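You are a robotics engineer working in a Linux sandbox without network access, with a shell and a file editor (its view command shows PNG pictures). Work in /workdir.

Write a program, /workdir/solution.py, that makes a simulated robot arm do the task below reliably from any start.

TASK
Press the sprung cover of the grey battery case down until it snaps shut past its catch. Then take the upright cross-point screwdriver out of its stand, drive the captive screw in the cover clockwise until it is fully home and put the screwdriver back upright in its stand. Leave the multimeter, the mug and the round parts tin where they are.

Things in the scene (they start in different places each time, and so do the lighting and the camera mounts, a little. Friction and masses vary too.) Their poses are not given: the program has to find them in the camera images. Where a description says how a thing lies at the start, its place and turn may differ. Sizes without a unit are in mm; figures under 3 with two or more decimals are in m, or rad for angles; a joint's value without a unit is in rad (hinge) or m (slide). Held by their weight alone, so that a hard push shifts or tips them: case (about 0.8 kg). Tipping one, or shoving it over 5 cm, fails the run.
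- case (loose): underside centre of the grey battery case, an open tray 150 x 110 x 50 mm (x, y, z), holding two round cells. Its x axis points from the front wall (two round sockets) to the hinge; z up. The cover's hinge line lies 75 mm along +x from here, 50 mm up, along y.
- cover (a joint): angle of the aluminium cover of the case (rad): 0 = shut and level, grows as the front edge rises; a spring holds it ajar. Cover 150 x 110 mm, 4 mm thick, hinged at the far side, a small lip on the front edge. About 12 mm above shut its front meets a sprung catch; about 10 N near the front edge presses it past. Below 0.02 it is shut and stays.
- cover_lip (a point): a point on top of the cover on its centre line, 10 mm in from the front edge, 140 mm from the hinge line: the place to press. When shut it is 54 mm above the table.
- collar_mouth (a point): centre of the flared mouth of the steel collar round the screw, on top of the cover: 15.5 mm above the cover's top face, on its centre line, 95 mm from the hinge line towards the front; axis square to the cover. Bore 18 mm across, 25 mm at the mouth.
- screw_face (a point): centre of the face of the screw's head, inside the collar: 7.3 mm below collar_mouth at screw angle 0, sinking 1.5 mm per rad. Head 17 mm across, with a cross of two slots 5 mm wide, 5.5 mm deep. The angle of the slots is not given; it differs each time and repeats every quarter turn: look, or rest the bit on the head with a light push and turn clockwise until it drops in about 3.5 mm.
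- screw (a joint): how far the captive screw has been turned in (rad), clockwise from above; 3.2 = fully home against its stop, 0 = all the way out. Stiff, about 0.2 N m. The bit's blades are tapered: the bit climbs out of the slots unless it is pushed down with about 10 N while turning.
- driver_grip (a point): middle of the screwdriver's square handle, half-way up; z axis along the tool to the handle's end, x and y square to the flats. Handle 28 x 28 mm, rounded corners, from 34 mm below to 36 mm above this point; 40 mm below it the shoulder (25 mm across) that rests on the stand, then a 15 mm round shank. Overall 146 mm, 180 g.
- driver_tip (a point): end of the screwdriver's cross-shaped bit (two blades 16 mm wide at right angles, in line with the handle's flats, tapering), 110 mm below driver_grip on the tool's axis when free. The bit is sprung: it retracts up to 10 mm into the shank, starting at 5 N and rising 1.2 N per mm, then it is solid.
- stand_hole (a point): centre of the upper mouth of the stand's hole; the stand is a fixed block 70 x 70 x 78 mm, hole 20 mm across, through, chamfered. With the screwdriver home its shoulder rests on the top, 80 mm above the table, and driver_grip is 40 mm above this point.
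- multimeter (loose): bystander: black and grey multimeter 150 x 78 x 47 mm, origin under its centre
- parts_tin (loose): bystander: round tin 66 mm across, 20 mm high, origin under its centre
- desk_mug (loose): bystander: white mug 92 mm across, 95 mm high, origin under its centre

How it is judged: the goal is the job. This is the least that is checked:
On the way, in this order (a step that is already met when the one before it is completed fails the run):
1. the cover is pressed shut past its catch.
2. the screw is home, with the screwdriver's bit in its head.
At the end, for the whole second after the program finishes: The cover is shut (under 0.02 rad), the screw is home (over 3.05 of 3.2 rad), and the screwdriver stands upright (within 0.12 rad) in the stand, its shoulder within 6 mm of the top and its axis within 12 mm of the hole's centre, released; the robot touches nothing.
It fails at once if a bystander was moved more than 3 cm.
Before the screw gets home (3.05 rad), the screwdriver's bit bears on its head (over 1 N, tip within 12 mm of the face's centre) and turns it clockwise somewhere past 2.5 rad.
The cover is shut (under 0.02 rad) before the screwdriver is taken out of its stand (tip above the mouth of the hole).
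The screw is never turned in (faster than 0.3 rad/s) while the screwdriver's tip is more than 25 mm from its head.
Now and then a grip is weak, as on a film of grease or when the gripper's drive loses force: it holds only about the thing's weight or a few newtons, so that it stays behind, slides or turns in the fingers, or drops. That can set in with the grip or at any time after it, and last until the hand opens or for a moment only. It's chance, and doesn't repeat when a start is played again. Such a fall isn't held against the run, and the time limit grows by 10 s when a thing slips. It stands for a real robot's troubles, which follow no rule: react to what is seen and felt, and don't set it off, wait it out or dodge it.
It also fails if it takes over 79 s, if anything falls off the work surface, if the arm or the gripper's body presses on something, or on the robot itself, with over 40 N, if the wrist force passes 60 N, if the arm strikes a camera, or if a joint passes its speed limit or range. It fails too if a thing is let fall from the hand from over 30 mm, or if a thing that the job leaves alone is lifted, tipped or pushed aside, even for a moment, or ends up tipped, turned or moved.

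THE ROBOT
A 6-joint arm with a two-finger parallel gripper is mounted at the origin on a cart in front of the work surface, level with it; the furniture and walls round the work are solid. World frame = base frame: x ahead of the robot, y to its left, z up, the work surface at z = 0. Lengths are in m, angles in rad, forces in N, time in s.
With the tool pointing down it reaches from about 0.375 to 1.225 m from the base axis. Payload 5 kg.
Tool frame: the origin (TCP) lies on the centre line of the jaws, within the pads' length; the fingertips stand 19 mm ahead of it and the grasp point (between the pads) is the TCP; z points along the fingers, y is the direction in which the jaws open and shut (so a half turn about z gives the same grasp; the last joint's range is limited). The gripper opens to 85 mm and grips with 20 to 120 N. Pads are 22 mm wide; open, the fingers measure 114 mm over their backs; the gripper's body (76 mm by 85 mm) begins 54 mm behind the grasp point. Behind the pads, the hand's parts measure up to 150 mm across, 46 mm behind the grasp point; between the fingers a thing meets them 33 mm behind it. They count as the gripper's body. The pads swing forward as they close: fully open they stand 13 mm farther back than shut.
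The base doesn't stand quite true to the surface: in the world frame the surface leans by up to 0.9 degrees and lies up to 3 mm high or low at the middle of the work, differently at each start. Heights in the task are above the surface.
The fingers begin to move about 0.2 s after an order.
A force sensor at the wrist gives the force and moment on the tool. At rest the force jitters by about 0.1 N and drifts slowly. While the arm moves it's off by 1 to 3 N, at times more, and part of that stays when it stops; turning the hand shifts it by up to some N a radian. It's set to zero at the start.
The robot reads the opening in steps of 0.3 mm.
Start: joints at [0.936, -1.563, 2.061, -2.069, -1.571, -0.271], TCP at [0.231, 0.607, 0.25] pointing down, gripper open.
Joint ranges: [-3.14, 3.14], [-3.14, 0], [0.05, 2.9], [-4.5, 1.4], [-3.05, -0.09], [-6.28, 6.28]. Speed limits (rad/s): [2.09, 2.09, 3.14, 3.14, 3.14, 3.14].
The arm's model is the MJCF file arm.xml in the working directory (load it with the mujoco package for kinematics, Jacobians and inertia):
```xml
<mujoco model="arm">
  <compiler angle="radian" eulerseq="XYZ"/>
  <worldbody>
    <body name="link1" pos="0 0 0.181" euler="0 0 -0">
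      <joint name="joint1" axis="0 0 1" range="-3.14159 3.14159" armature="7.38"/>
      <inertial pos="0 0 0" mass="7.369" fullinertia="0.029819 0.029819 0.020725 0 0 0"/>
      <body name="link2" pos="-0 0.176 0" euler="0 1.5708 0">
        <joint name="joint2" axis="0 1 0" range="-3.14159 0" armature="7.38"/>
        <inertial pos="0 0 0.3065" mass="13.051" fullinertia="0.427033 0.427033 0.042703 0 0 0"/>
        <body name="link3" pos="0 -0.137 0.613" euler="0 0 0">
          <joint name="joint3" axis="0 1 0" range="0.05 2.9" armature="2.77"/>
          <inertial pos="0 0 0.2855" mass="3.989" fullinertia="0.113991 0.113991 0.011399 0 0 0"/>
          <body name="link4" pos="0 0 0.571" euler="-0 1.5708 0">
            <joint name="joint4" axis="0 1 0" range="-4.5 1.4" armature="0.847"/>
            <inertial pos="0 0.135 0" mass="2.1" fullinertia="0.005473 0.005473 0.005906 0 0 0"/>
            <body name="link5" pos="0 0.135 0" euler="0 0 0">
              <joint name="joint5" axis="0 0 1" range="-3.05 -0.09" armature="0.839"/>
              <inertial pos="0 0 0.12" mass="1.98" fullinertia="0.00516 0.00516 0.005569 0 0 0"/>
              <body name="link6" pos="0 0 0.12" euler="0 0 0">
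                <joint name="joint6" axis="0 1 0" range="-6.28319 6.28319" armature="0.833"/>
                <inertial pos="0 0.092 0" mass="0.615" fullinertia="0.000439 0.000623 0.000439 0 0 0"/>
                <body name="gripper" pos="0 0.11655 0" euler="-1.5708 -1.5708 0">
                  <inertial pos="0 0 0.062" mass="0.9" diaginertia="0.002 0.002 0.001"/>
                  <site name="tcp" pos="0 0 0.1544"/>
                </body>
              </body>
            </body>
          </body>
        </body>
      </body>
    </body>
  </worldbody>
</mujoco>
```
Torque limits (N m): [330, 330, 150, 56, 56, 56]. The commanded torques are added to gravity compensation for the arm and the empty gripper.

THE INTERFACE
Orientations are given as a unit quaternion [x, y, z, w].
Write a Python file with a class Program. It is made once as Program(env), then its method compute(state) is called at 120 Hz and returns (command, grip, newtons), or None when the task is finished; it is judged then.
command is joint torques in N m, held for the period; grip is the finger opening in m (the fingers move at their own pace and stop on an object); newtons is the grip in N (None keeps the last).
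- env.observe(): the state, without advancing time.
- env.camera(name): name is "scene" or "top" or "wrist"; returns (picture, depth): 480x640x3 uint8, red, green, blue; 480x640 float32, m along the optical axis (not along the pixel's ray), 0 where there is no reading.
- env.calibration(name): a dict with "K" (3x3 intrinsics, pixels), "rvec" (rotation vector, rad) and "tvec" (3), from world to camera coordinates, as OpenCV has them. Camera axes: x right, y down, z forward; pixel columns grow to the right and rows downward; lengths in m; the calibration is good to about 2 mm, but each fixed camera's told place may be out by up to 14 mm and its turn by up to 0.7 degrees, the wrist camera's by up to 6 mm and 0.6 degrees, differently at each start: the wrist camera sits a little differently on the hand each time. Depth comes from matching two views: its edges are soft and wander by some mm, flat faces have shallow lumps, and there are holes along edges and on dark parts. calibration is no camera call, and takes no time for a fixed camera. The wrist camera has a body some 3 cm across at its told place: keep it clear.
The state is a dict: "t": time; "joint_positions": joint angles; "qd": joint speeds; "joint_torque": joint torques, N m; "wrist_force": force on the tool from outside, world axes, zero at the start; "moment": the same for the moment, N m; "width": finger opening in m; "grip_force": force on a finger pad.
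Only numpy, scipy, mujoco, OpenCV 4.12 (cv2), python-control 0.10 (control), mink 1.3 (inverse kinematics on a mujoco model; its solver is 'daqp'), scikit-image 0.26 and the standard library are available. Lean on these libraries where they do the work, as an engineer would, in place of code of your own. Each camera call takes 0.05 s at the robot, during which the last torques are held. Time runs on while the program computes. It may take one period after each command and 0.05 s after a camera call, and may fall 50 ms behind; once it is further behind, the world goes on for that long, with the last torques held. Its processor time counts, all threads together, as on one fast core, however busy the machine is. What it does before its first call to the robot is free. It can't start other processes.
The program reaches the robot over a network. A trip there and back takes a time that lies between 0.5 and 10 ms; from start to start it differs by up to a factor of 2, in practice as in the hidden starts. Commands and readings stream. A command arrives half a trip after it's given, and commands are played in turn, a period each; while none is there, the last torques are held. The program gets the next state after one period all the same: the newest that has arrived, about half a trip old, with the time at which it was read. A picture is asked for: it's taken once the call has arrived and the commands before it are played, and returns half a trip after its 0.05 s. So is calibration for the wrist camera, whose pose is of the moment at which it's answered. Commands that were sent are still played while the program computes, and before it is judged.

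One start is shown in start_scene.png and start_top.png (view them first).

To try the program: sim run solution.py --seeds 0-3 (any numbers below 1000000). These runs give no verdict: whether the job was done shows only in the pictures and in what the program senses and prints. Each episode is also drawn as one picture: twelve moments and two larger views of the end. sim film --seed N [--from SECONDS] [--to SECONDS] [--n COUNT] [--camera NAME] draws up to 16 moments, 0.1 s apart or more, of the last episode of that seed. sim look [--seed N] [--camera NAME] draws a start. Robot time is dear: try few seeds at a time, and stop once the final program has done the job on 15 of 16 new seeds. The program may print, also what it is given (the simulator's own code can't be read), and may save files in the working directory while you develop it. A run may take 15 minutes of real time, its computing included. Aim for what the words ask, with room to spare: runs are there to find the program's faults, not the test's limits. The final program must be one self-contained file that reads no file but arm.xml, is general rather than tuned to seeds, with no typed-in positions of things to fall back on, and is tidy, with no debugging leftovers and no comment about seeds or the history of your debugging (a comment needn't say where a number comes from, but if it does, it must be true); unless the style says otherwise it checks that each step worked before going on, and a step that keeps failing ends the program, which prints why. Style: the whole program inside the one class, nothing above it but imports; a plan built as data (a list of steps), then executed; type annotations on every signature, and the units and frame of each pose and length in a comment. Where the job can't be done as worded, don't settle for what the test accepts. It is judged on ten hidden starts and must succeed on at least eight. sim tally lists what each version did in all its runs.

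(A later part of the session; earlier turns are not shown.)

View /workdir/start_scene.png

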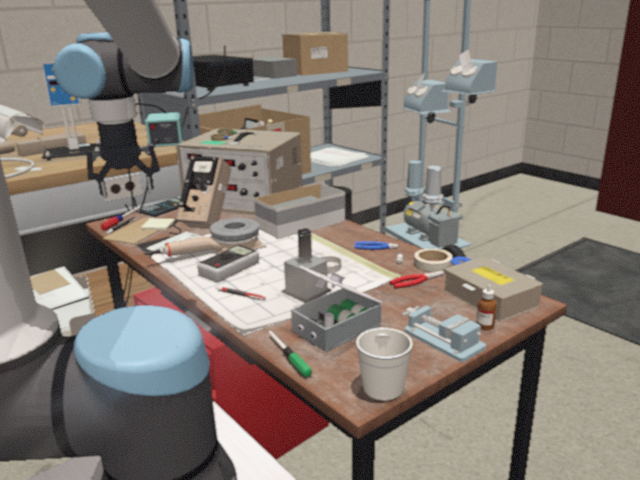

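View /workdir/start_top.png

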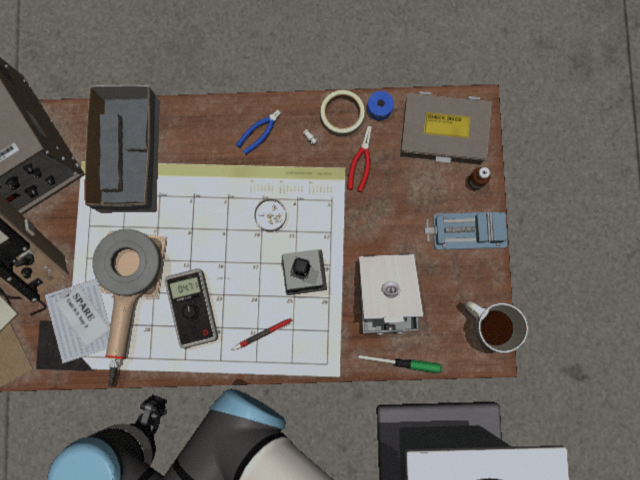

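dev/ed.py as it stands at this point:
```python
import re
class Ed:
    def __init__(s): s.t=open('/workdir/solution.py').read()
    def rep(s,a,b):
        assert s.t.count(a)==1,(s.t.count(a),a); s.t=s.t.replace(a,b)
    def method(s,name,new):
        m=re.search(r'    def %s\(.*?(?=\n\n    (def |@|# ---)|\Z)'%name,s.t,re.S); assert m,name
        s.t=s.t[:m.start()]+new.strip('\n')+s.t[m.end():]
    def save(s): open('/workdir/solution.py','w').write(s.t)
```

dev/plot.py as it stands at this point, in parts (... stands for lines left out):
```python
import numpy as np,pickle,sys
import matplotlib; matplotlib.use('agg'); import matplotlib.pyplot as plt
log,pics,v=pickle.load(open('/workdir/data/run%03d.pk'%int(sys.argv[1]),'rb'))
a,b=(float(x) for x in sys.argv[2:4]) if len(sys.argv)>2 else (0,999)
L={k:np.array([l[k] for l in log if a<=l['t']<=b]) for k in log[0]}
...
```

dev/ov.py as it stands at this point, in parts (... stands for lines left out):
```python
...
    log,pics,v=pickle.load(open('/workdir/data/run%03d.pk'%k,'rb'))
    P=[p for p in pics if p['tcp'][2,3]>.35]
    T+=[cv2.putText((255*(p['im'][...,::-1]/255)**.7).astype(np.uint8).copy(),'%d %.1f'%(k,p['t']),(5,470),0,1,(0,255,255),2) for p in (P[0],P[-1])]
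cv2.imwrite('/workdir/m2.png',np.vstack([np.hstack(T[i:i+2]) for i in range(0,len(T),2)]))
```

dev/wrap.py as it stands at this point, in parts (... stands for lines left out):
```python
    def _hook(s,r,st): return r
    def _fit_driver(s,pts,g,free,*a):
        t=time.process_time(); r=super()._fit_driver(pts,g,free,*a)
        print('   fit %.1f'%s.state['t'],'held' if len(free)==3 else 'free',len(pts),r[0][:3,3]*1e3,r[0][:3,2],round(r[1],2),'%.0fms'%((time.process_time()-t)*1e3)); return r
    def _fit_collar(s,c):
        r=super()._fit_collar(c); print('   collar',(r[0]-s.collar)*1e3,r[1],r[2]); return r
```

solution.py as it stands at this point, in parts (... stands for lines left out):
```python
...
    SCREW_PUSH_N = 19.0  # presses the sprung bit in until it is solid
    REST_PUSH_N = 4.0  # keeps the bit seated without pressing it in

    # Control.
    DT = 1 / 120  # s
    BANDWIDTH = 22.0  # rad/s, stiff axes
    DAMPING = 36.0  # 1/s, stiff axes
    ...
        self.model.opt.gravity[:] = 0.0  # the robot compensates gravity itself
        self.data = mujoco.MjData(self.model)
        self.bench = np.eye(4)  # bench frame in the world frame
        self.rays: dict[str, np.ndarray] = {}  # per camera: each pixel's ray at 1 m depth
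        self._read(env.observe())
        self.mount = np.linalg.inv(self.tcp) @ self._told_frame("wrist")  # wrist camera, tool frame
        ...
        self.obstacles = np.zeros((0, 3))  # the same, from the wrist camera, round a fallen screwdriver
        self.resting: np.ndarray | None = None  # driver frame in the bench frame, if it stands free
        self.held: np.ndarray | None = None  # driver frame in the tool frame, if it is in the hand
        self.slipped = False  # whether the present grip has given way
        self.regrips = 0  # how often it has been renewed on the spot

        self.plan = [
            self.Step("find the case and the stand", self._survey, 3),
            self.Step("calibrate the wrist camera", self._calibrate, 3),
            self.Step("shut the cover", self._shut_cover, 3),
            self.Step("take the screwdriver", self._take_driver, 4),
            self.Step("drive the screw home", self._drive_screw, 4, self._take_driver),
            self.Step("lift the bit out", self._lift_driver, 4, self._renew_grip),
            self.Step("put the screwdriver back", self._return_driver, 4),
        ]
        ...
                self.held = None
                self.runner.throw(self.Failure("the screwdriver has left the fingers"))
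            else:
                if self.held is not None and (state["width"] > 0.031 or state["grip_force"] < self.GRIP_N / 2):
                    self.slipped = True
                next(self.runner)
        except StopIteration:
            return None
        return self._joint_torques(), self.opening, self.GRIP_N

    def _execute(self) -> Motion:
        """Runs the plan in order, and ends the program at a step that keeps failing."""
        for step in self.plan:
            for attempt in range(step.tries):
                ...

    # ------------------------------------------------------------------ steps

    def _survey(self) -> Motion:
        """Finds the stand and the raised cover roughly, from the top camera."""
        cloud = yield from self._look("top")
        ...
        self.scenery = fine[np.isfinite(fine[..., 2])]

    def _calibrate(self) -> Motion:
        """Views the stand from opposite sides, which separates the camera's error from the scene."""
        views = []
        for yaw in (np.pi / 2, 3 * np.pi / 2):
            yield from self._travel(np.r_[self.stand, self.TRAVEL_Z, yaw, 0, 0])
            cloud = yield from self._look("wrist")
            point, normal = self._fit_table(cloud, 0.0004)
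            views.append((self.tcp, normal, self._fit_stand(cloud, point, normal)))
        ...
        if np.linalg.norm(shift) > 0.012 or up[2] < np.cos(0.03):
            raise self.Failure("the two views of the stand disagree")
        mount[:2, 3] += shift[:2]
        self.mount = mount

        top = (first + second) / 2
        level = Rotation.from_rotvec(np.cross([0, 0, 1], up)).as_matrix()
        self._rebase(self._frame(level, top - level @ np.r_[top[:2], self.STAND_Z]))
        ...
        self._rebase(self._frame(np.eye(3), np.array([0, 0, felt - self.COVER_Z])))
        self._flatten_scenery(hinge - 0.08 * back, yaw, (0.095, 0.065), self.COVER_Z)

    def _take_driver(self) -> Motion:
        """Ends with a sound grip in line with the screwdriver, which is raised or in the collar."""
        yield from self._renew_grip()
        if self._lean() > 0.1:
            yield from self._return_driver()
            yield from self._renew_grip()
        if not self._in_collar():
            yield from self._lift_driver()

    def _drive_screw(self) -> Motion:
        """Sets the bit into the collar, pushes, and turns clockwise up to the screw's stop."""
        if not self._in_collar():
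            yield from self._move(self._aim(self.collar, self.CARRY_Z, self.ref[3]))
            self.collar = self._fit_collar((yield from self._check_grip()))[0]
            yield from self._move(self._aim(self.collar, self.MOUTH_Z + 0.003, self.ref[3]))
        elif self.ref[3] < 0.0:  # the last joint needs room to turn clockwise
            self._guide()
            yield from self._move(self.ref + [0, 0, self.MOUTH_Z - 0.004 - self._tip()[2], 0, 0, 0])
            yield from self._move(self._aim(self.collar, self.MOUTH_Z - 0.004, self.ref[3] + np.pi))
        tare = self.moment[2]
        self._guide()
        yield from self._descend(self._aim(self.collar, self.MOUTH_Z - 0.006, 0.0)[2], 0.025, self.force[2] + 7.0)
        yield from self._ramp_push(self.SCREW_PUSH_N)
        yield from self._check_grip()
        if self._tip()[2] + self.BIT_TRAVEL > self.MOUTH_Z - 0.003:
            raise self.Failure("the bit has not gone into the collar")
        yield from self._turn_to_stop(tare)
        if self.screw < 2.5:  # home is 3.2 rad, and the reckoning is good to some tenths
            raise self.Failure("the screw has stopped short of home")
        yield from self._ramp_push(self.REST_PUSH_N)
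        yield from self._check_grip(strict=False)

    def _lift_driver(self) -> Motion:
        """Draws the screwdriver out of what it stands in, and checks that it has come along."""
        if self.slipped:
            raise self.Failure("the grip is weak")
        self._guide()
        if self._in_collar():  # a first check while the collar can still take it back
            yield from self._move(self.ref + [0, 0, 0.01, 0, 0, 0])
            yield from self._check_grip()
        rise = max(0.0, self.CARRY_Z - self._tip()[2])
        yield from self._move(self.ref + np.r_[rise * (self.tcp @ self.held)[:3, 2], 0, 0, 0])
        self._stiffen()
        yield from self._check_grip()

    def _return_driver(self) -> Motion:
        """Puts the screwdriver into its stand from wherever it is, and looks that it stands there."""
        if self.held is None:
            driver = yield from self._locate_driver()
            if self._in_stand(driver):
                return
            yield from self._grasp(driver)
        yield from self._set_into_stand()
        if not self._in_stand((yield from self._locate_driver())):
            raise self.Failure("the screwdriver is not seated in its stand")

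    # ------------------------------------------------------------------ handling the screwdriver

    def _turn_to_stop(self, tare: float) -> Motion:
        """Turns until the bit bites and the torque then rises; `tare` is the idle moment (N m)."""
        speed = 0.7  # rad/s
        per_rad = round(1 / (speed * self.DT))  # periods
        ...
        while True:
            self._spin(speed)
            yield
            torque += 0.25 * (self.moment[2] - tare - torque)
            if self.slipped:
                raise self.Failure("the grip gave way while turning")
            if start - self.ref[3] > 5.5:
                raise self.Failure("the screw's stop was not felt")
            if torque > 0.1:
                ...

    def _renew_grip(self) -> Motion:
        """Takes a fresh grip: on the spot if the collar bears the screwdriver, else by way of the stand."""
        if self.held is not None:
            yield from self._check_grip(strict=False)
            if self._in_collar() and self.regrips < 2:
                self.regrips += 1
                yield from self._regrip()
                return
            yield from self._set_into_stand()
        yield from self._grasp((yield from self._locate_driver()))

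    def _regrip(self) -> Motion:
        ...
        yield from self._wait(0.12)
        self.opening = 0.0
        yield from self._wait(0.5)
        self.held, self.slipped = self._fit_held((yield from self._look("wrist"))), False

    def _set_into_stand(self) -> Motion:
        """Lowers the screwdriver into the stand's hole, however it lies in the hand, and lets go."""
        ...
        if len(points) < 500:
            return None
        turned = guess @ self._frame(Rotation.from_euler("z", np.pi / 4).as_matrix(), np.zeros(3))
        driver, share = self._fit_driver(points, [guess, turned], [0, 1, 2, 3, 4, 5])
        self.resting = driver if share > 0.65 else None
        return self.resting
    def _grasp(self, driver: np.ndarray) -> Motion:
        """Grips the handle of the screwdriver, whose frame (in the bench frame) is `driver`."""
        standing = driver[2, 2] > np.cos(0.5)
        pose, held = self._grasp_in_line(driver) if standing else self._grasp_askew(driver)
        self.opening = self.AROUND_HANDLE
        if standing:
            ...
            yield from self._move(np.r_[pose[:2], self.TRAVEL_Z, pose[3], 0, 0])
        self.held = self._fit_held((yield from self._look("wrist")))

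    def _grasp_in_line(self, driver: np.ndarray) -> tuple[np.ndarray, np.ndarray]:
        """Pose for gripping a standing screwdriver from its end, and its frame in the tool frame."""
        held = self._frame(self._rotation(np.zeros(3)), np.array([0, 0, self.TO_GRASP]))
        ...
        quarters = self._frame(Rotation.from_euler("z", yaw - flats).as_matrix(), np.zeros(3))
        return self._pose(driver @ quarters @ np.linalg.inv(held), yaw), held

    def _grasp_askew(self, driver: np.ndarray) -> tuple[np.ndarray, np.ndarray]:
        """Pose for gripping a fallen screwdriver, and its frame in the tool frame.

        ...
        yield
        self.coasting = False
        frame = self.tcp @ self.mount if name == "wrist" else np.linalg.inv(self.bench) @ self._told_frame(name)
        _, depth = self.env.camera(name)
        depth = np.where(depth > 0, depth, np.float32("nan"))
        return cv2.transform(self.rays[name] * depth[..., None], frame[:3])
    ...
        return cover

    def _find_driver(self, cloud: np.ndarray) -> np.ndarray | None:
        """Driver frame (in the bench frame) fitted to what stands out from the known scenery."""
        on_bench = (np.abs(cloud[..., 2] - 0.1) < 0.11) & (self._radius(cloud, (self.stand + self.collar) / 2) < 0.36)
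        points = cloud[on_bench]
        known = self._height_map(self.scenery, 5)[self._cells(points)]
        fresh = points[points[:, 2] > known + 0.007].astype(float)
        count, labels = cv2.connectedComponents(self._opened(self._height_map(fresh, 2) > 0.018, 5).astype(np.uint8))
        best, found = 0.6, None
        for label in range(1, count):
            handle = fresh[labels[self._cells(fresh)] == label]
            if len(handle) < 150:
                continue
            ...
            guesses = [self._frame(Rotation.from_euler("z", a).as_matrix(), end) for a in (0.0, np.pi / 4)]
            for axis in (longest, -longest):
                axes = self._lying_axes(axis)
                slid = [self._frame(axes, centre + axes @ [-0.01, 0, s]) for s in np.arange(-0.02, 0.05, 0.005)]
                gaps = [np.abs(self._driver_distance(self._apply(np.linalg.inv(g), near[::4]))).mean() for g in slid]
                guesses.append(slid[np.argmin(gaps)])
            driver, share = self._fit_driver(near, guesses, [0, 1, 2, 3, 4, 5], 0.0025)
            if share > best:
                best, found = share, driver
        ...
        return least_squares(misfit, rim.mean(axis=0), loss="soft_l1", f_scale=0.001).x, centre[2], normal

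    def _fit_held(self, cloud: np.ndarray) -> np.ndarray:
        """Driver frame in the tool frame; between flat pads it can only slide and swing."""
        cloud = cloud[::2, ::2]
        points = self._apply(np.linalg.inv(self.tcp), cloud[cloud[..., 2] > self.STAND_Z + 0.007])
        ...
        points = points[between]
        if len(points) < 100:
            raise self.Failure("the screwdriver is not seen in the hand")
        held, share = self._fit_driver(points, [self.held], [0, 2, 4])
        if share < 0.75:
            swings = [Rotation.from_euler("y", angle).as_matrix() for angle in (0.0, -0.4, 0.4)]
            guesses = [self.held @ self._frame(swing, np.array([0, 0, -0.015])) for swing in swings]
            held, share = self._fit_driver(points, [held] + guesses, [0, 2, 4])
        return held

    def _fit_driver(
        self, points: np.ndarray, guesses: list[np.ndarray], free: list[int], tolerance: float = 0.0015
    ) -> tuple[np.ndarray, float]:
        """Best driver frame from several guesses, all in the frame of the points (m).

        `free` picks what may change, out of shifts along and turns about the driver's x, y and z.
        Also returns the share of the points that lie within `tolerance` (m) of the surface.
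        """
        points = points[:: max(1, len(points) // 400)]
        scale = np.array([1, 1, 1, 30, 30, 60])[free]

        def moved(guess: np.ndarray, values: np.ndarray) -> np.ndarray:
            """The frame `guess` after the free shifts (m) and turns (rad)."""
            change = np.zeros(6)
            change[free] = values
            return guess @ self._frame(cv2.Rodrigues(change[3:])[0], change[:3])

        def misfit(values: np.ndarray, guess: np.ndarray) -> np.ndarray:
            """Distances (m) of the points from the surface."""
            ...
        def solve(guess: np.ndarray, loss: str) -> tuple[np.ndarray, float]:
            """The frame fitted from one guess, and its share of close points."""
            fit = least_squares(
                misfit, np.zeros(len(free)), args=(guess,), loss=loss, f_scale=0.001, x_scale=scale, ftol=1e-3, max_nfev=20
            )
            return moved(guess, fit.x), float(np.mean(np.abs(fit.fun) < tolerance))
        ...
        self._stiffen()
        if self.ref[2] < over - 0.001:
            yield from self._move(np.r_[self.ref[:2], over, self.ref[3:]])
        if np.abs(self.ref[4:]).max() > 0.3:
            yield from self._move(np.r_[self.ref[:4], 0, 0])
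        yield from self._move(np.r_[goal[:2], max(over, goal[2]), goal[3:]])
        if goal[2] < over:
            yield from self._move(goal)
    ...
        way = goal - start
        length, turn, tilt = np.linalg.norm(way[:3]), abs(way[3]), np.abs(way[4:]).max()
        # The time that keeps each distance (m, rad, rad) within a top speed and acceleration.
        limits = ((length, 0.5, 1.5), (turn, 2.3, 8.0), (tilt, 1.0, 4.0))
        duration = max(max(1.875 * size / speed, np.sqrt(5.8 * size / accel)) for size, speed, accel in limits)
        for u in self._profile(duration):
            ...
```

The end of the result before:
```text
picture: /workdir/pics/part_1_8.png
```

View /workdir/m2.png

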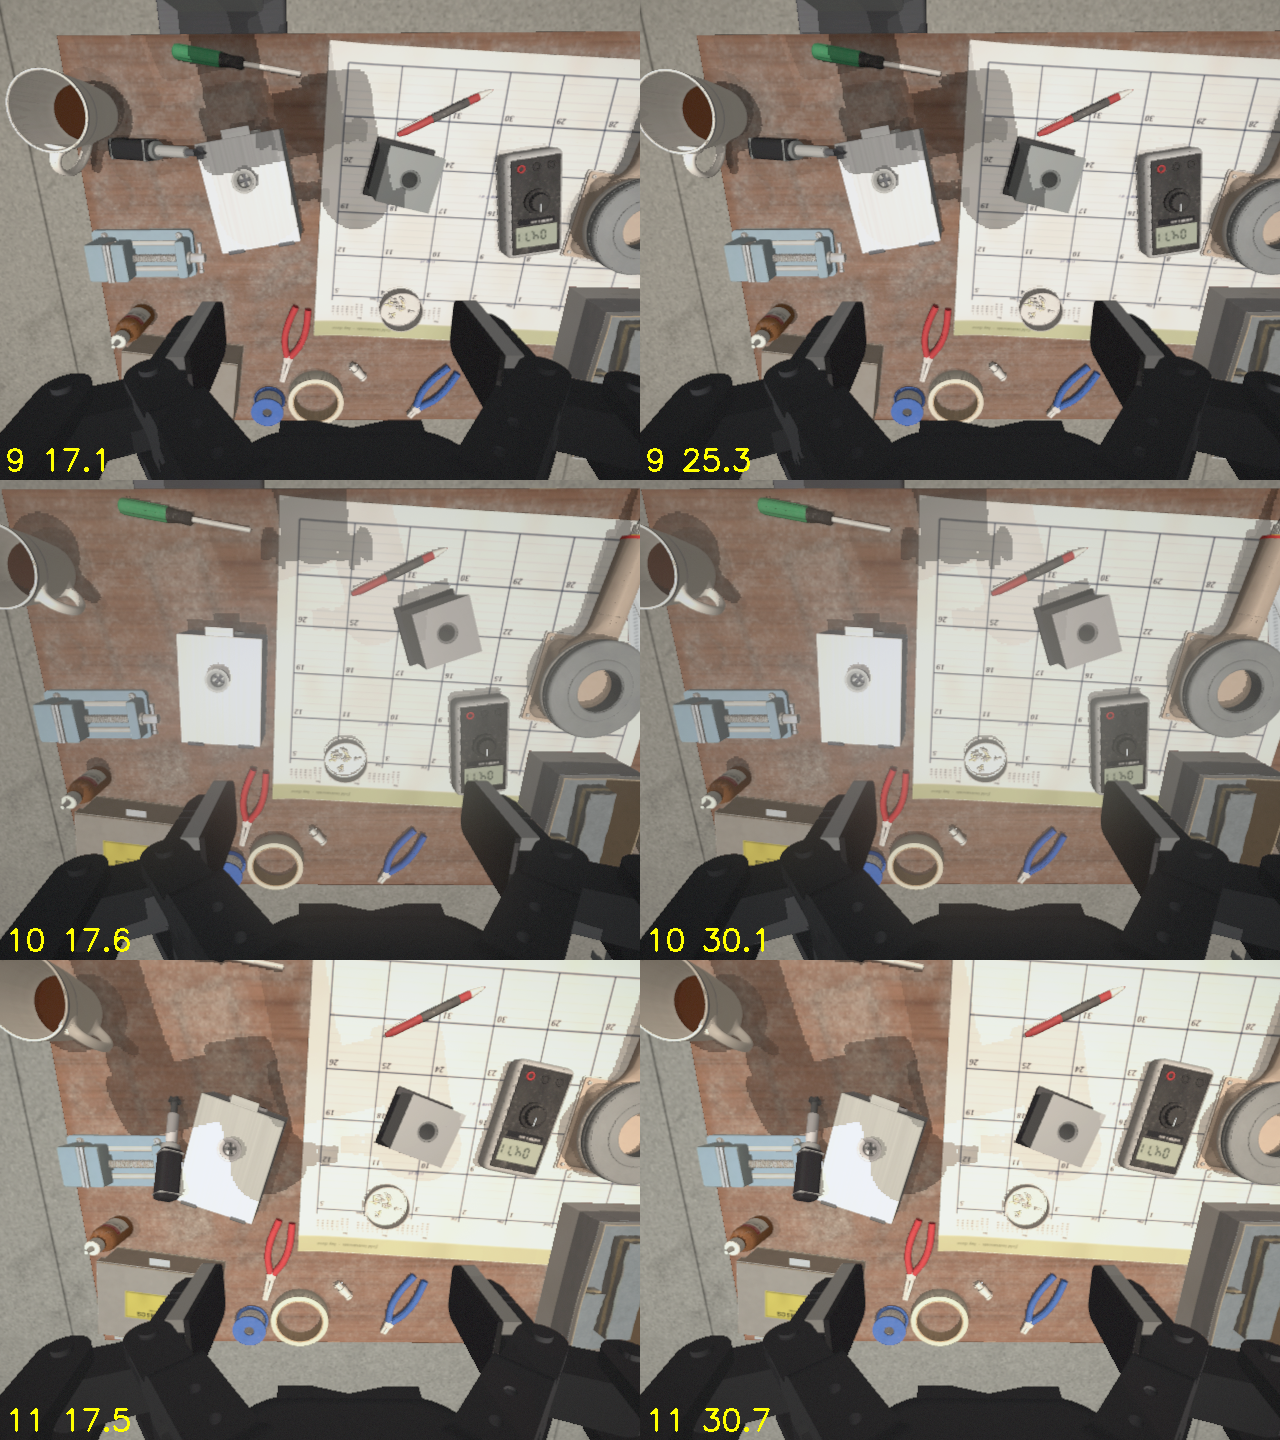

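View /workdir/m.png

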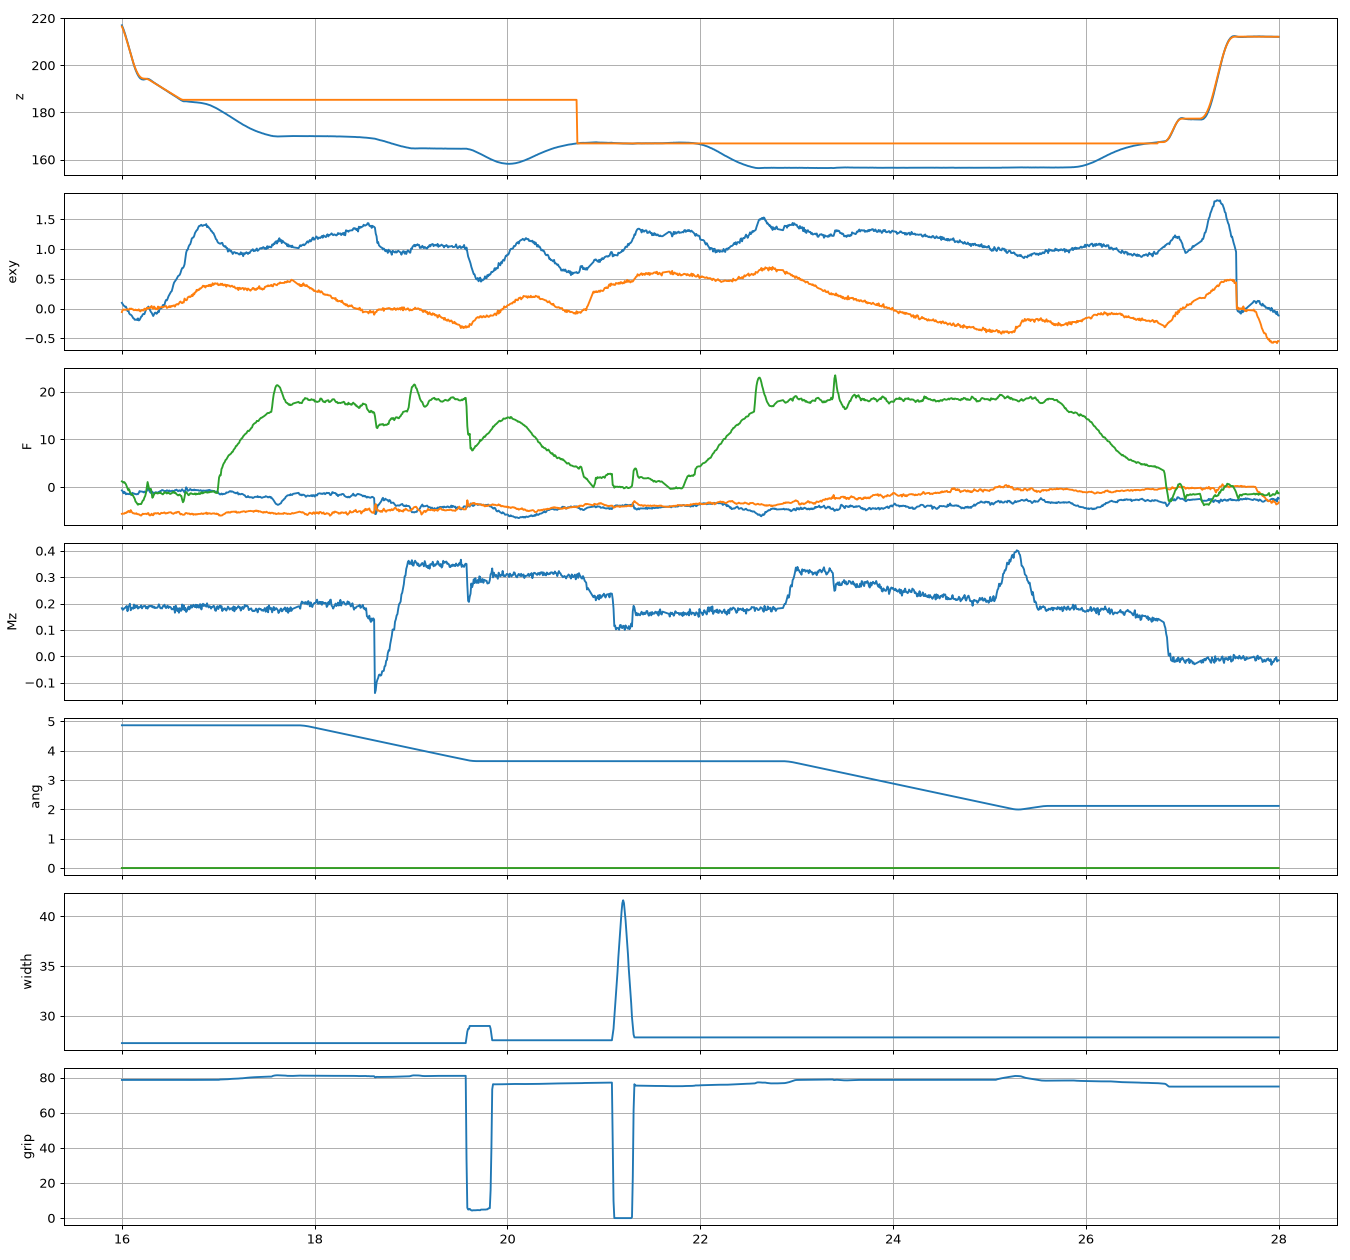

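```bash
cd /workdir; cat > dev/bias.py <<'E'
import numpy as np,pickle,sys
import matplotlib; matplotlib.use('agg'); import matplotlib.pyplot as plt
f,ax=plt.subplots(3,3,figsize=(15,10))
for a,k in zip(ax.flat,(3,4,5,6,7,8,9,10,11)):
    log,pics,v=pickle.load(open('/workdir/data/run%03d.pk'%k,'rb'))
    L={n:np.array([l[n] for l in log]) for n in log[0]}; y=L['ref'][:,3]; A=np.c_[np.cos(y),np.sin(y),y*0+1]
    m=L['t']<4.2; c=np.linalg.lstsq(A[m],L['m'][m,2],rcond=None)[0]
    m=(L['p'][:,2]>.195)&(abs(L['ref'][:,4])<.1); a.scatter(y[m],L['m'][m,2],c=L['t'][m],s=2); yy=np.linspace(-1.5,5.5); a.plot(yy,c@[np.cos(yy),np.sin(yy),yy*0+1],'r')
plt.tight_layout(); plt.savefig('/workdir/m2.png',dpi=90)
E
python dev/bias.py; python dev/plot.py 11 17 29; sim film --seed 8 --from 19.5 --to 21.5 --n 8 --camera wrist
```

View /workdir/m2.png

View /workdir/m.png

View /workdir/pics/part_2_8.png

```text
picture: /workdir/pics/part_2_8.png
```

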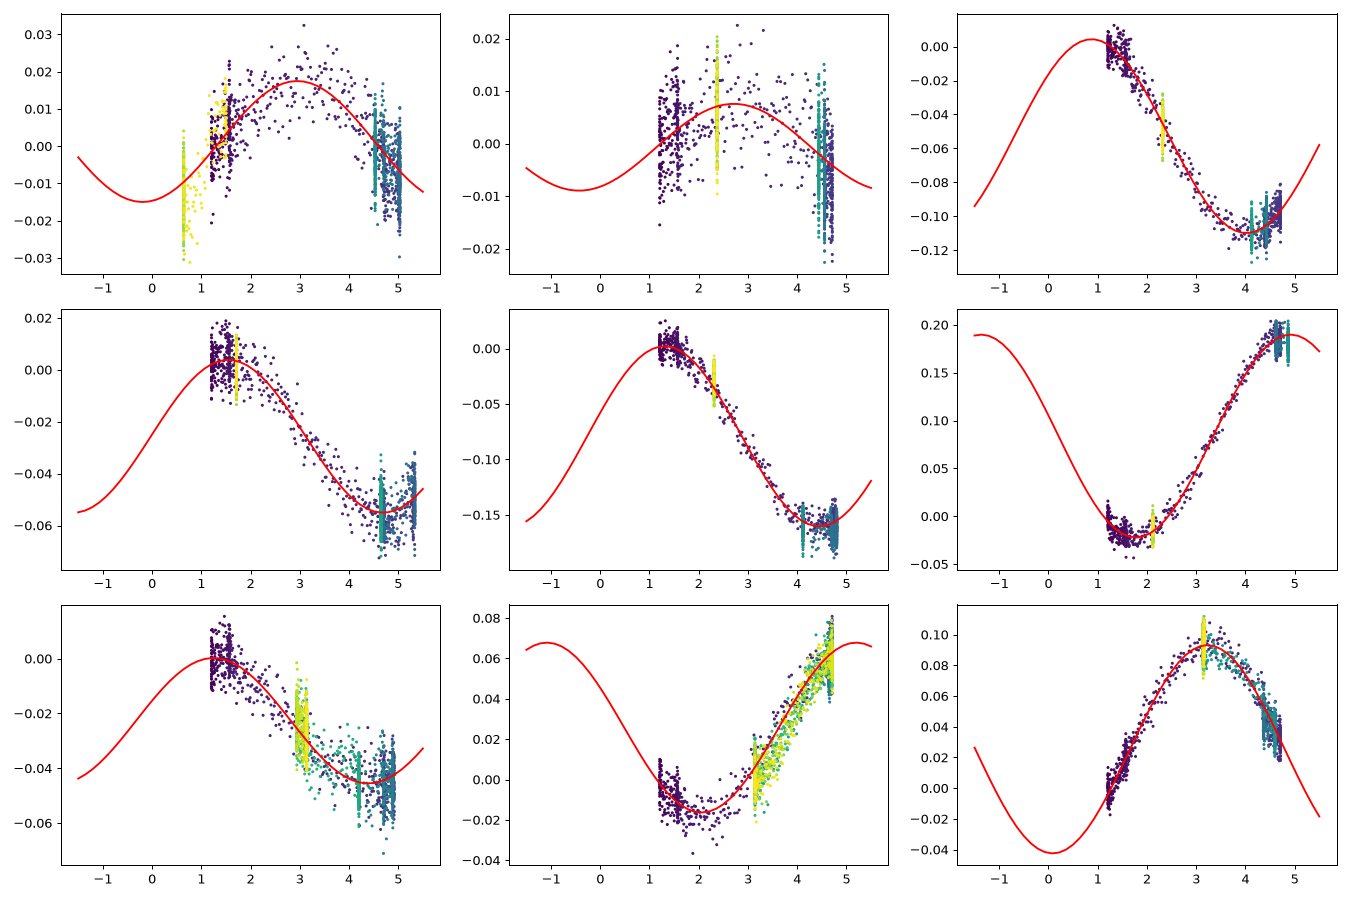

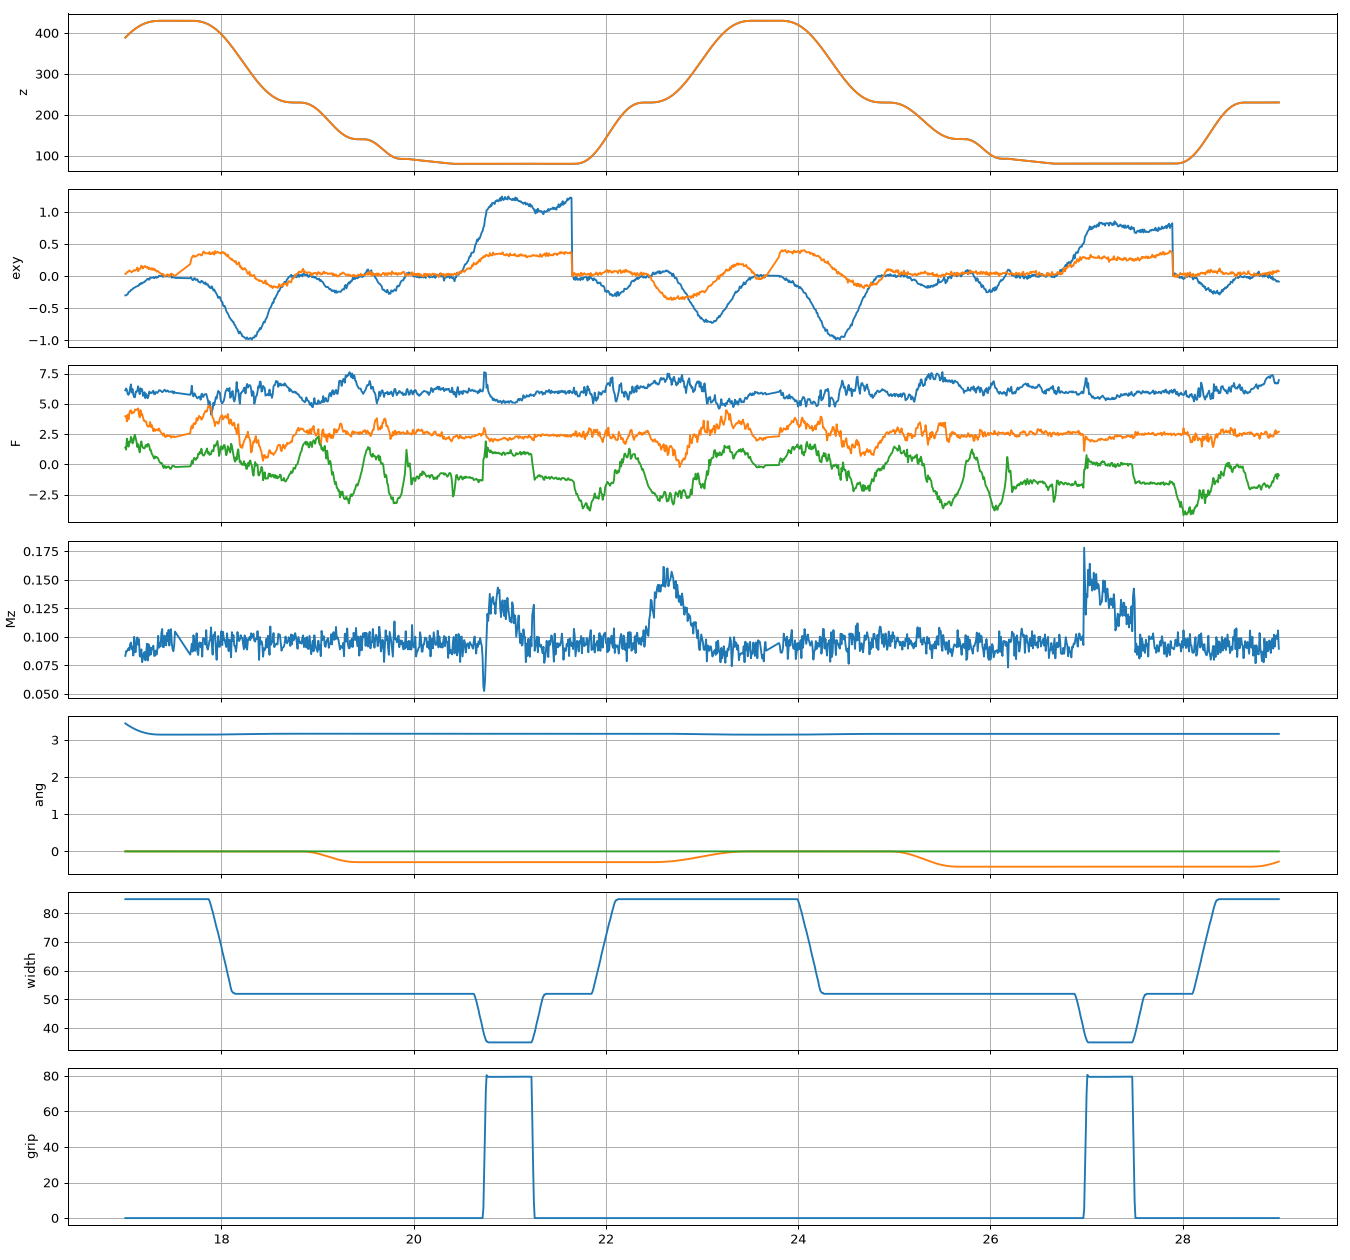

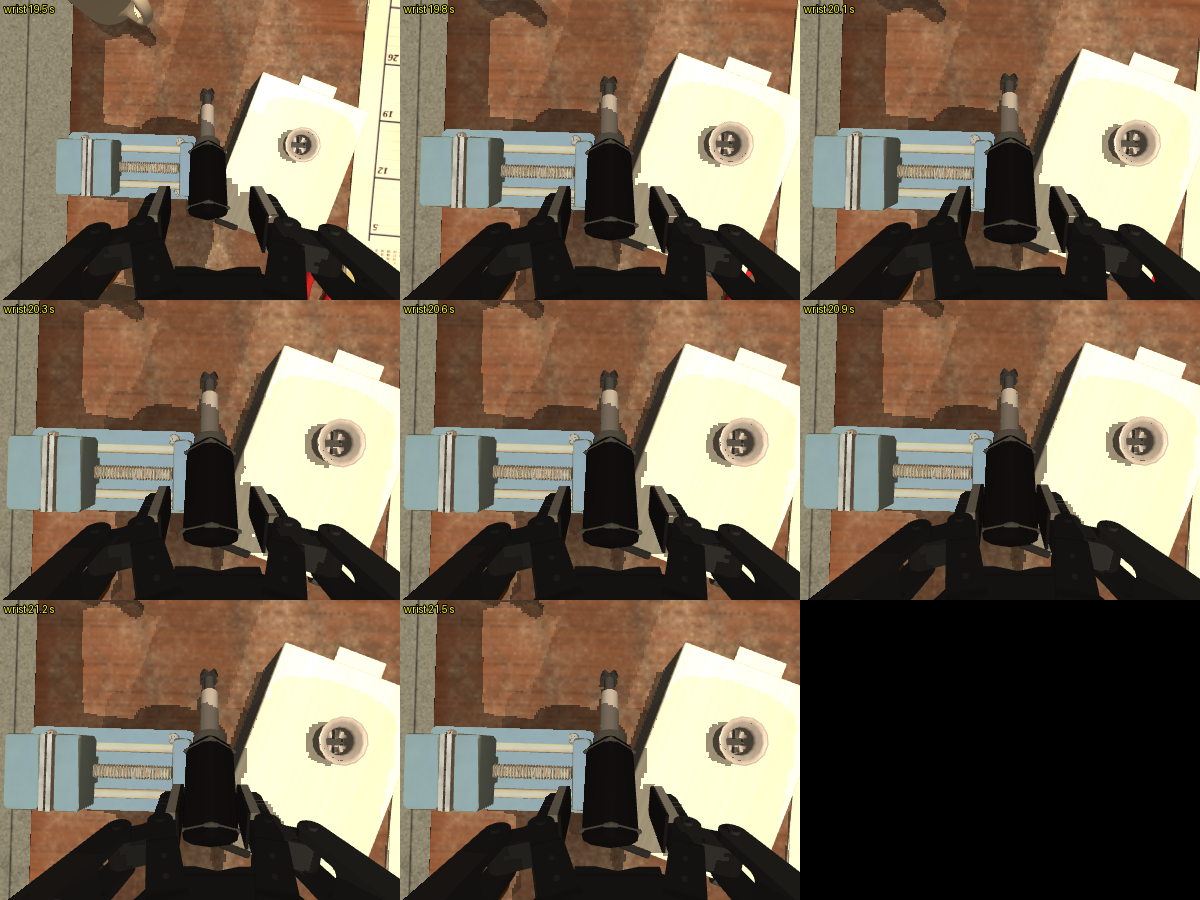

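```bash
cd /workdir; cat > dev/e3.py <<'E'
from ed import Ed
e=Ed()
# moment bias
e.rep("""        views = []
        for yaw in (np.pi / 2, 3 * np.pi / 2):
            yield from self._travel(np.r_[self.stand, self.TRAVEL_Z, yaw, 0, 0])
""","""        views, idle = [], []
        for yaw in (np.pi / 2, 3 * np.pi / 2):
            for _ in self._travel(np.r_[self.stand, self.TRAVEL_Z, yaw, 0, 0]):
                idle.append([np.cos(self.ref[3]), np.sin(self.ref[3]), 1.0, self.moment[2]])
                yield
""")
e.rep('''        """Views the stand from opposite sides, which separates the camera's error from the scene."""
''','''        """Views the stand from opposite sides, which separates the camera's error from the scene.

        The half turn between the views also shows how the moment sensor's zero shifts with yaw.
        """
''')
e.rep("""        self.mount = mount
""","""        self.mount = mount
        self.idle_moment = np.linalg.lstsq(np.array(idle)[:, :3], np.array(idle)[:, 3], rcond=None)[0]
""")
e.rep('"calibrate the wrist camera"','"calibrate the wrist\'s sensors"')
e.rep("        self.rays: dict","        self.idle_moment = np.zeros(3)  # N m about z when unloaded: factors of cos yaw, sin yaw and 1\n        self.picture = np.zeros((480, 640, 3), np.uint8)  # the colours of the last cloud\n        self.rays: dict")
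e.rep("        _, depth = self.env","        self.picture, depth = self.env")
e.rep("        tare = self.moment[2]\n","")
e.rep("self._turn_to_stop(tare)","self._turn_to_stop()")
e.rep("""(self, tare: float) -> Motion:
        \"\"\"Turns until the bit bites and the torque then rises; `tare` is the idle moment (N m).""","""(self) -> Motion:
        \"\"\"Turns until the bit bites, and on until the torque rises above its running level.""")
e.rep("""            torque += 0.25 * (self.moment[2] - tare - torque)
            if self.slipped:
""","""            idle = self.idle_moment @ [np.cos(self.ref[3]), np.sin(self.ref[3]), 1.0]
            torque += 0.25 * (self.moment[2] - idle - torque)
            # The bit cannot go deeper than the cover; if the hand does, the handle has slid.
            self.slipped |= self._tip()[2] + self.BIT_TRAVEL < self.COVER_Z - 0.005
            if self.slipped:
""")
# go on into the collar even if the grip slipped on the way
e.rep("""            self.collar = self._fit_collar((yield from self._check_grip()))[0]
""","""            # After a slip on the way, the collar is the nearest support: go on with the new offset.
            self.collar = self._fit_collar((yield from self._check_grip(strict=False)))[0]
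            if self._lean() > 0.25:
                raise self.Failure("the screwdriver has swung round in the fingers")
""")
e.rep("""        yield from self._ramp_push(self.SCREW_PUSH_N)
""","""        if self.slipped:
            raise self.Failure("the grip gave way on the way to the screw")
        yield from self._ramp_push(self.SCREW_PUSH_N)
""")
e.method('_take_driver','''
    def _take_driver(self) -> Motion:
        """Ends with a sound grip in line with the screwdriver, which is raised or in the collar."""
        yield from self._renew_grip()
        if self._lean() > 0.25 or self.span > 0.031:  # no grip to turn a screw with
            yield from self._set_into_stand()
            yield from self._renew_grip()
        if not self._in_collar():
            yield from self._lift_driver()
            if self.slipped:
                raise self.Failure("the screwdriver slipped as it was lifted")
''')
e.method('_lift_driver','''
    def _lift_driver(self) -> Motion:
        """Draws the screwdriver out of what it stands in, and measures whether it has come along."""
        if self.slipped:
            raise self.Failure("the grip is weak")
        self._guide()
        if self._in_collar():  # a first check while the collar can still take it back
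            yield from self._move(self.ref + [0, 0, 0.01, 0, 0, 0])
            yield from self._check_grip()
        rise = self.CARRY_Z - self._tip()[2]
        if rise > 0:
            yield from self._move(self.ref + np.r_[rise * (self.tcp @ self.held)[:3, 2], 0, 0, 0])
        self._stiffen()
        yield from self._check_grip(strict=False)
''')
e.rep("""        self.held, self.slipped = self._fit_held((yield from self._look("wrist"))), False
""","""        self.span, self.slipped = self.state["width"], False
        self.held = self._fit_held((yield from self._look("wrist")))
""")
e.rep("""                if self.held is not None and (state["width"] > 0.031 or state["grip_force"] < self.GRIP_N / 2):
                    self.slipped = True
""","""                if self.held is not None:
                    self.slipped |= abs(state["width"] - self.span) > 0.003 or state["grip_force"] < self.GRIP_N / 2
""")
e.rep("        self.slipped = False  # whether","        self.span = 0.0  # m: the opening at which the present grip was taken\n        self.slipped = False  # whether")
e.rep("""            yield from self._grasp(driver)
""","""            yield from self._pick_up(driver)
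""")
e.rep("yield from self._grasp((yield from self._locate_driver()))","yield from self._pick_up((yield from self._locate_driver()))")
e.method('_grasp','''
    def _pick_up(self, driver: np.ndarray) -> Motion:
        """Grips the screwdriver (`driver`: its frame in the bench frame) so that it can be stood up."""
        if driver[2, 2] > np.cos(0.5):
            yield from self._grasp_standing(driver)
            return
        grasp = self._plan_grasp(driver, self.STANDING_UP)
        if grasp is None:
            yield from self._grasp_fallen(self._plan_grasp(driver, self.FROM_ABOVE))
            yield from self._lay_down_clear()
            grasp = self._plan_grasp((yield from self._locate_driver()), self.STANDING_UP)
        yield from self._grasp_fallen(grasp)

    def _grasp_standing(self, driver: np.ndarray) -> Motion:
        """Grips a standing screwdriver (`driver`: its frame in the bench frame) from its end."""
        flats = np.arctan2(driver[1, 0], driver[0, 0])
        if self._in_stand(driver):  # the stand keeps it more upright than the camera can tell
            driver = self._frame(Rotation.from_euler("z", flats).as_matrix(), driver[:3, 3])
        yaw = self._nearest(flats, np.clip(self.ref[3], 1.5, 4.4), np.pi / 2)  # room to turn clockwise
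        hand = self._frame(self._rotation(np.array([yaw - flats, 0, 0])), np.array([0, 0, self.TO_GRASP]))
        pose = self._pose(driver @ hand, yaw)
        before = pose + np.r_[0.06 * driver[:3, 2], 0, 0, 0]
        self.opening = self.AROUND_HANDLE
        yield from self._travel(before, before[2])
        yield from self._move(pose, 12.0)
        yield from self._close(np.linalg.inv(hand))
        self.held = self._fit_held((yield from self._look("wrist")))

    def _grasp_fallen(self, grasp: tuple[np.ndarray, np.ndarray] | None) -> Motion:
        """Carries out a grasp from `_plan_grasp` and raises the hand, pointing down."""
        if grasp is None:
            raise self.Failure("there is no room for the hand at the fallen screwdriver")
        pose, held = grasp
        above, near = np.r_[pose[:2], self.TRAVEL_Z, pose[3], 0, 0], np.r_[pose[:2], 0.17, pose[3:]]
        self.opening = self.AROUND_HANDLE
        yield from self._move(above)
        yield from self._move(near)
        yield from self._move(pose + [0, 0, 0.012, 0, 0, 0], 12.0)
        yield from self._descend(pose[2], 0.025, self.force[2] + 6.0)
        yield from self._close(held)
        yield from self._move(near)
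        self._stiffen()
        yield from self._move(above)
        self.held = self._fit_held((yield from self._look("wrist")))

    def _close(self, held: np.ndarray) -> Motion:
        """Shuts the fingers on the handle; `held` is the driver frame expected in the tool frame."""
        self._guide()
        self.opening = 0.0
        yield from self._wait(0.6)
        if not 0.025 < self.state["width"] < 0.039:  # from across the flats to across the corners
            self.opening = self.AROUND_HANDLE
            yield from self._wait(0.5)
            raise self.Failure("the fingers did not close on the handle")
        self.held, self.resting, self.span = held, None, self.state["width"]
        self.slipped, self.regrips = False, 0

    def _lay_down_clear(self) -> Motion:
        """Lays the screwdriver on the largest bare patch, turned so that it can be stood up."""
        seen = self._height_map(self.obstacles + [0, 0, 1], 3)  # raised by 1 m: unseen cells stay at 0
        room = cv2.distanceTransform((np.abs(seen - 1) < 0.007).astype(np.uint8), cv2.DIST_L2, 3)
        places = self.obstacles[self._radius(self.obstacles, np.zeros(2)) > 0.45]
        place = places[room[self._cells(places)].argmax(), :2]
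        for yaw in np.clip(self.ref[3], -1.5, 2.2) + np.array([0, 1, -1, 2, -2, 3, -3, 4]) * np.pi / 4:
            ahead = np.array([np.cos(yaw), np.sin(yaw), 0])  # towards the tip
            driver = self._frame(self._lying_axes(-ahead), np.r_[place, 0.014] - 0.037 * ahead)
            if self._plan_grasp(driver, self.STANDING_UP) is not None:
                break
        else:
            raise self.Failure("there is no bare patch to lay the screwdriver on")
        pose = self._aim(place + 0.073 * ahead[:2], 0.014, yaw, -np.pi / 2)
        yield from self._move(np.r_[pose[:2], self.TRAVEL_Z, pose[3:]])
        yield from self._move(pose + [0, 0, 0.012, 0, 0, 0], 12.0)
        self._guide()
        yield from self._descend(pose[2] - 0.005, 0.02, self.force[2] + 4.0)
        yield from self._release()
        self.resting = None
''')
e.t=e.t.replace(e.t[e.t.index("    def _grasp_in_line"):e.t.index("    def _grasp_askew")],"")
e.method('_grasp_askew','''
    def _plan_grasp(self, driver: np.ndarray, slants: tuple[float, ...]) -> tuple[np.ndarray, np.ndarray] | None:
        """Pose for gripping a fallen screwdriver, and its frame in the tool frame; None without room.

        `driver` is its frame in the bench frame; `slants` are angles (rad) between the fingers and
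        its axis. Of the slants and places on the handle that the arm can reach, the roomiest is taken.
        """
        lying = self._frame(self._lying_axes(driver[:3, 2]), driver[:3, 3])
        heights = self._height_map(self.obstacles, 3)
        fingers, body = self._hand_outline()
        best, grasp = -0.004, None
        for slant in slants:
            for along in (0.008, -0.006, 0.02, -0.02):  # m, driver z; the TCP stays above the axis
                tool = lying @ self._frame(self._rotation(np.array([0, slant, 0])), np.array([0.011, 0, along]))
                room = 0.0  # m, what is lacking under the hand's lowest parts
                for points, wanted in ((fingers, 0.0), (body, 0.012)):
                    points = self._apply(tool, points)
                    room = min(room, (points[:, 2] - heights[self._cells(points)]).min() - wanted)
                pose = self._pose(tool, np.clip(self.ref[3], -1.5, 2.2))
                blocked = slant < 1.0 and along < 0  # the handle's end would meet the knuckles
                if room > best + 0.001 and not blocked and self._reachable(pose):
                    best, grasp = room, (pose, np.linalg.inv(tool) @ driver)
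        return grasp
''')
e.rep("    # Control.\n","""    # Angles between the fingers and a fallen screwdriver (rad).
    STANDING_UP = (0.8, 1.0, 1.15, 0.55)  # small enough for the hand to put it into the stand
    FROM_ABOVE = (1.55, 1.9, 1.3, 2.2)  # only good for moving it out of a tight place

    # Control.
""")
e.method('_aim','''
    def _aim(self, place: np.ndarray, z: float, yaw: float, pitch: float = 0.0) -> np.ndarray:
        """Pose that has the screwdriver's tip at `place` and `z` (m, bench frame), `pitch` (rad) off upright."""
        angles = np.array([yaw, pitch - np.arctan2(self.held[0, 2], -self.held[2, 2]), 0.0])
        tip = self._apply(self.held, np.array([0, 0, -self.TO_TIP]))
        return np.r_[np.r_[place, z] - self._rotation(angles) @ tip, angles]
''')
# fits
e.rep("self._fit_driver(points, [guess, turned], [0, 1, 2, 3, 4, 5])","self._fit_driver(points, [guess, turned], False)")
e.rep("self._fit_driver(near, guesses, [0, 1, 2, 3, 4, 5], 0.0025)","self._fit_driver(near, guesses, False, 0.0025)")
e.rep("""        held, share = self._fit_driver(points, [self.held], [0, 2, 4])
        if share < 0.75:
            swings = [Rotation.from_euler("y", angle).as_matrix() for angle in (0.0, -0.4, 0.4)]
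            guesses = [self.held @ self._frame(swing, np.array([0, 0, -0.015])) for swing in swings]
            held, share = self._fit_driver(points, [held] + guesses, [0, 2, 4])
""","""        held, share = self._fit_driver(points, [self.held], True)
        if share < 0.75:
            slid = self.held[:3, 3] - 0.015 * self.held[:3, 2]
            swings = [Rotation.from_euler("y", angle).as_matrix() for angle in (0.0, -0.4, 0.4)]
            guesses = [self._frame(swing @ self.held[:3, :3], slid) for swing in swings]
            held, share = self._fit_driver(points, [held] + guesses, True)
""")
e.rep('''between flat pads it can only slide and swing."""''','''fitted to what shows between the fingers."""''')
e.rep("guesses: list[np.ndarray], free: list[int], tolerance","guesses: list[np.ndarray], pinched: bool, tolerance")
e.rep("""        `free` picks what may change, out of shifts along and turns about the driver's x, y and z.
""","""        If `pinched`, that is the tool frame, and the screwdriver's axis stays in the plane of the pads.
""")
e.rep("""        scale = np.array([1, 1, 1, 30, 30, 60])[free]
""","""        scale = np.array([1, 1, 30, 60] if pinched else [1, 1, 1, 30, 30, 60])
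""")
e.rep("""            change = np.zeros(6)
            change[free] = values
            return guess @ self._frame(cv2.Rodrigues(change[3:])[0], change[:3])
""","""            if not pinched:
                return guess @ self._frame(cv2.Rodrigues(values[3:])[0], values[:3])
            x, z, swing, spin = values
            axes = cv2.Rodrigues(np.array([0, swing, 0]))[0] @ guess[:3, :3] @ cv2.Rodrigues(np.array([0, 0, spin]))[0]
            return self._frame(axes, guess[:3, 3] + [x, 0, z])
""")
e.rep("np.zeros(len(free))","np.zeros(len(scale))")
e.rep("""        fresh = points[points[:, 2] > known + 0.007].astype(float)
        count, labels = cv2.connectedComponents(self._opened(self._height_map(fresh, 2) > 0.018, 5).astype(np.uint8))
""","""        grey = self.picture[on_bench].max(axis=1)
        fresh = points[points[:, 2] > known + 0.007].astype(float)
        dark = points[(points[:, 2] > known + 0.007) & (grey < 0.4 * np.median(grey))].astype(float)
        count, labels = cv2.connectedComponents(self._opened(self._height_map(dark, 2) > 0.018, 5).astype(np.uint8))
""")
e.rep("handle = fresh[labels[self._cells(fresh)] == label]","handle = dark[labels[self._cells(dark)] == label]")
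e.rep("best, found = 0.6, None","best, found = 0.7, None")
e.rep("fitted to what stands out from the known scenery","fitted to something black that is new on the bench")
e.rep("np.arange(-0.02, 0.05, 0.005)","np.arange(-0.02, 0.03, 0.005)")
e.rep("""        limits = ((length, 0.5, 1.5),""","""        limits = ((length, 0.5 if self.held is None else 0.35, 1.5),""")
e.rep("""        if np.abs(self.ref[4:]).max() > 0.3:
            yield from self._move(np.r_[self.ref[:4], 0, 0])
""","""        if np.abs(self.ref[4:] - goal[4:]).max() > 0.3:  # swinging a leaning hand round would race the joints
            yield from self._move(np.r_[self.ref[:4], 0, 0])
""")
e.save()
E
python dev/e3.py; sed -i "s/'held' if len(free)==3/'held' if free/" dev/wrap.py
cat > dev/offfind.py <<'E'
import sys; sys.path.insert(0,'/workdir')
import pickle,numpy as np,time,cv2
from solution import Program
np.set_printoptions(precision=3,suppress=True,linewidth=150)
class E:
    def __init__(s,d): s.d=d
    def observe(s): return s.d['st']
    def calibration(s,n): return s.d[n][0]
for k in map(int,sys.argv[1:]):
    log,pics,V=pickle.load(open('data/run%03d.pk'%k,'rb'))
    p=Program(E(pickle.load(open('data/start0.pk','rb'))))
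    for n in ('stand','collar','scenery','bench','mount'): setattr(p,n,V[n])
    for q in pics:
        if q['tcp'][2,3]<.35: continue
        l=min(log,key=lambda l:abs(l['t']-q['t'])); p.ref=l['ref']; p.data.qpos[:]=l['q']
        p.picture=q['im']; c=cv2.transform(p.rays['wrist']*np.where(q['z']>0,q['z'],np.float32('nan'))[...,None],(q['tcp']@q['mount'])[:3])
        t=time.process_time(); d=p._find_driver(c); t1=time.process_time()
        print(k,round(q['t'],1),None if d is None else (d[:3,3],d[:3,2]),round(t1-t,2))
        if d is not None and d[2,2]<.87:
            for S in (p.STANDING_UP,p.FROM_ABOVE):
                t=time.process_time(); g=p._plan_grasp(d,S); print('     ',g and g[0],round(time.process_time()-t,2))
E
python dev/offfind.py 2 9 10 11
```

```text
2 27.9 (array([0.406, 0.04 , 0.025]), array([-0.397, -0.849, -0.349])) 0.17
      None 0.05
      None 0.04
2 28.3 (array([0.407, 0.041, 0.025]), array([-0.398, -0.849, -0.347])) 0.31
      None 0.05
      None 0.04
2 28.7 (array([0.406, 0.041, 0.025]), array([-0.419, -0.84 , -0.345])) 0.32
      None 0.04
      None 0.05
9 17.1 None 0.04
9 17.5 None 0.04
9 25.3 None 0.04
10 17.6 None 0.04
10 21.2 None 0.04
10 24.9 None 0.04
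10 28.5 None 0.04
10 30.1 None 0.04
11 17.5 (array([0.594, 0.097, 0.06 ]), array([0.86 , 0.02 , 0.509])) 0.24
      [ 0.606  0.097  0.08   3.165 -0.236  0.   ] 0.09
      [0.606 0.097 0.08  3.165 0.514 0.   ] 0.09
11 23.7 (array([0.595, 0.096, 0.061]), array([0.857, 0.016, 0.514])) 0.26
      [ 0.606  0.097  0.08   3.16  -0.231  0.   ] 0.09
      [0.606 0.097 0.08  3.16  0.519 0.   ] 0.09
11 30.7 (array([0.595, 0.097, 0.061]), array([0.857, 0.017, 0.515])) 0.26
      [ 0.596  0.097  0.074  3.162 -0.03   0.   ] 0.13
      [0.606 0.097 0.081 3.162 0.52  0.   ] 0.13
```

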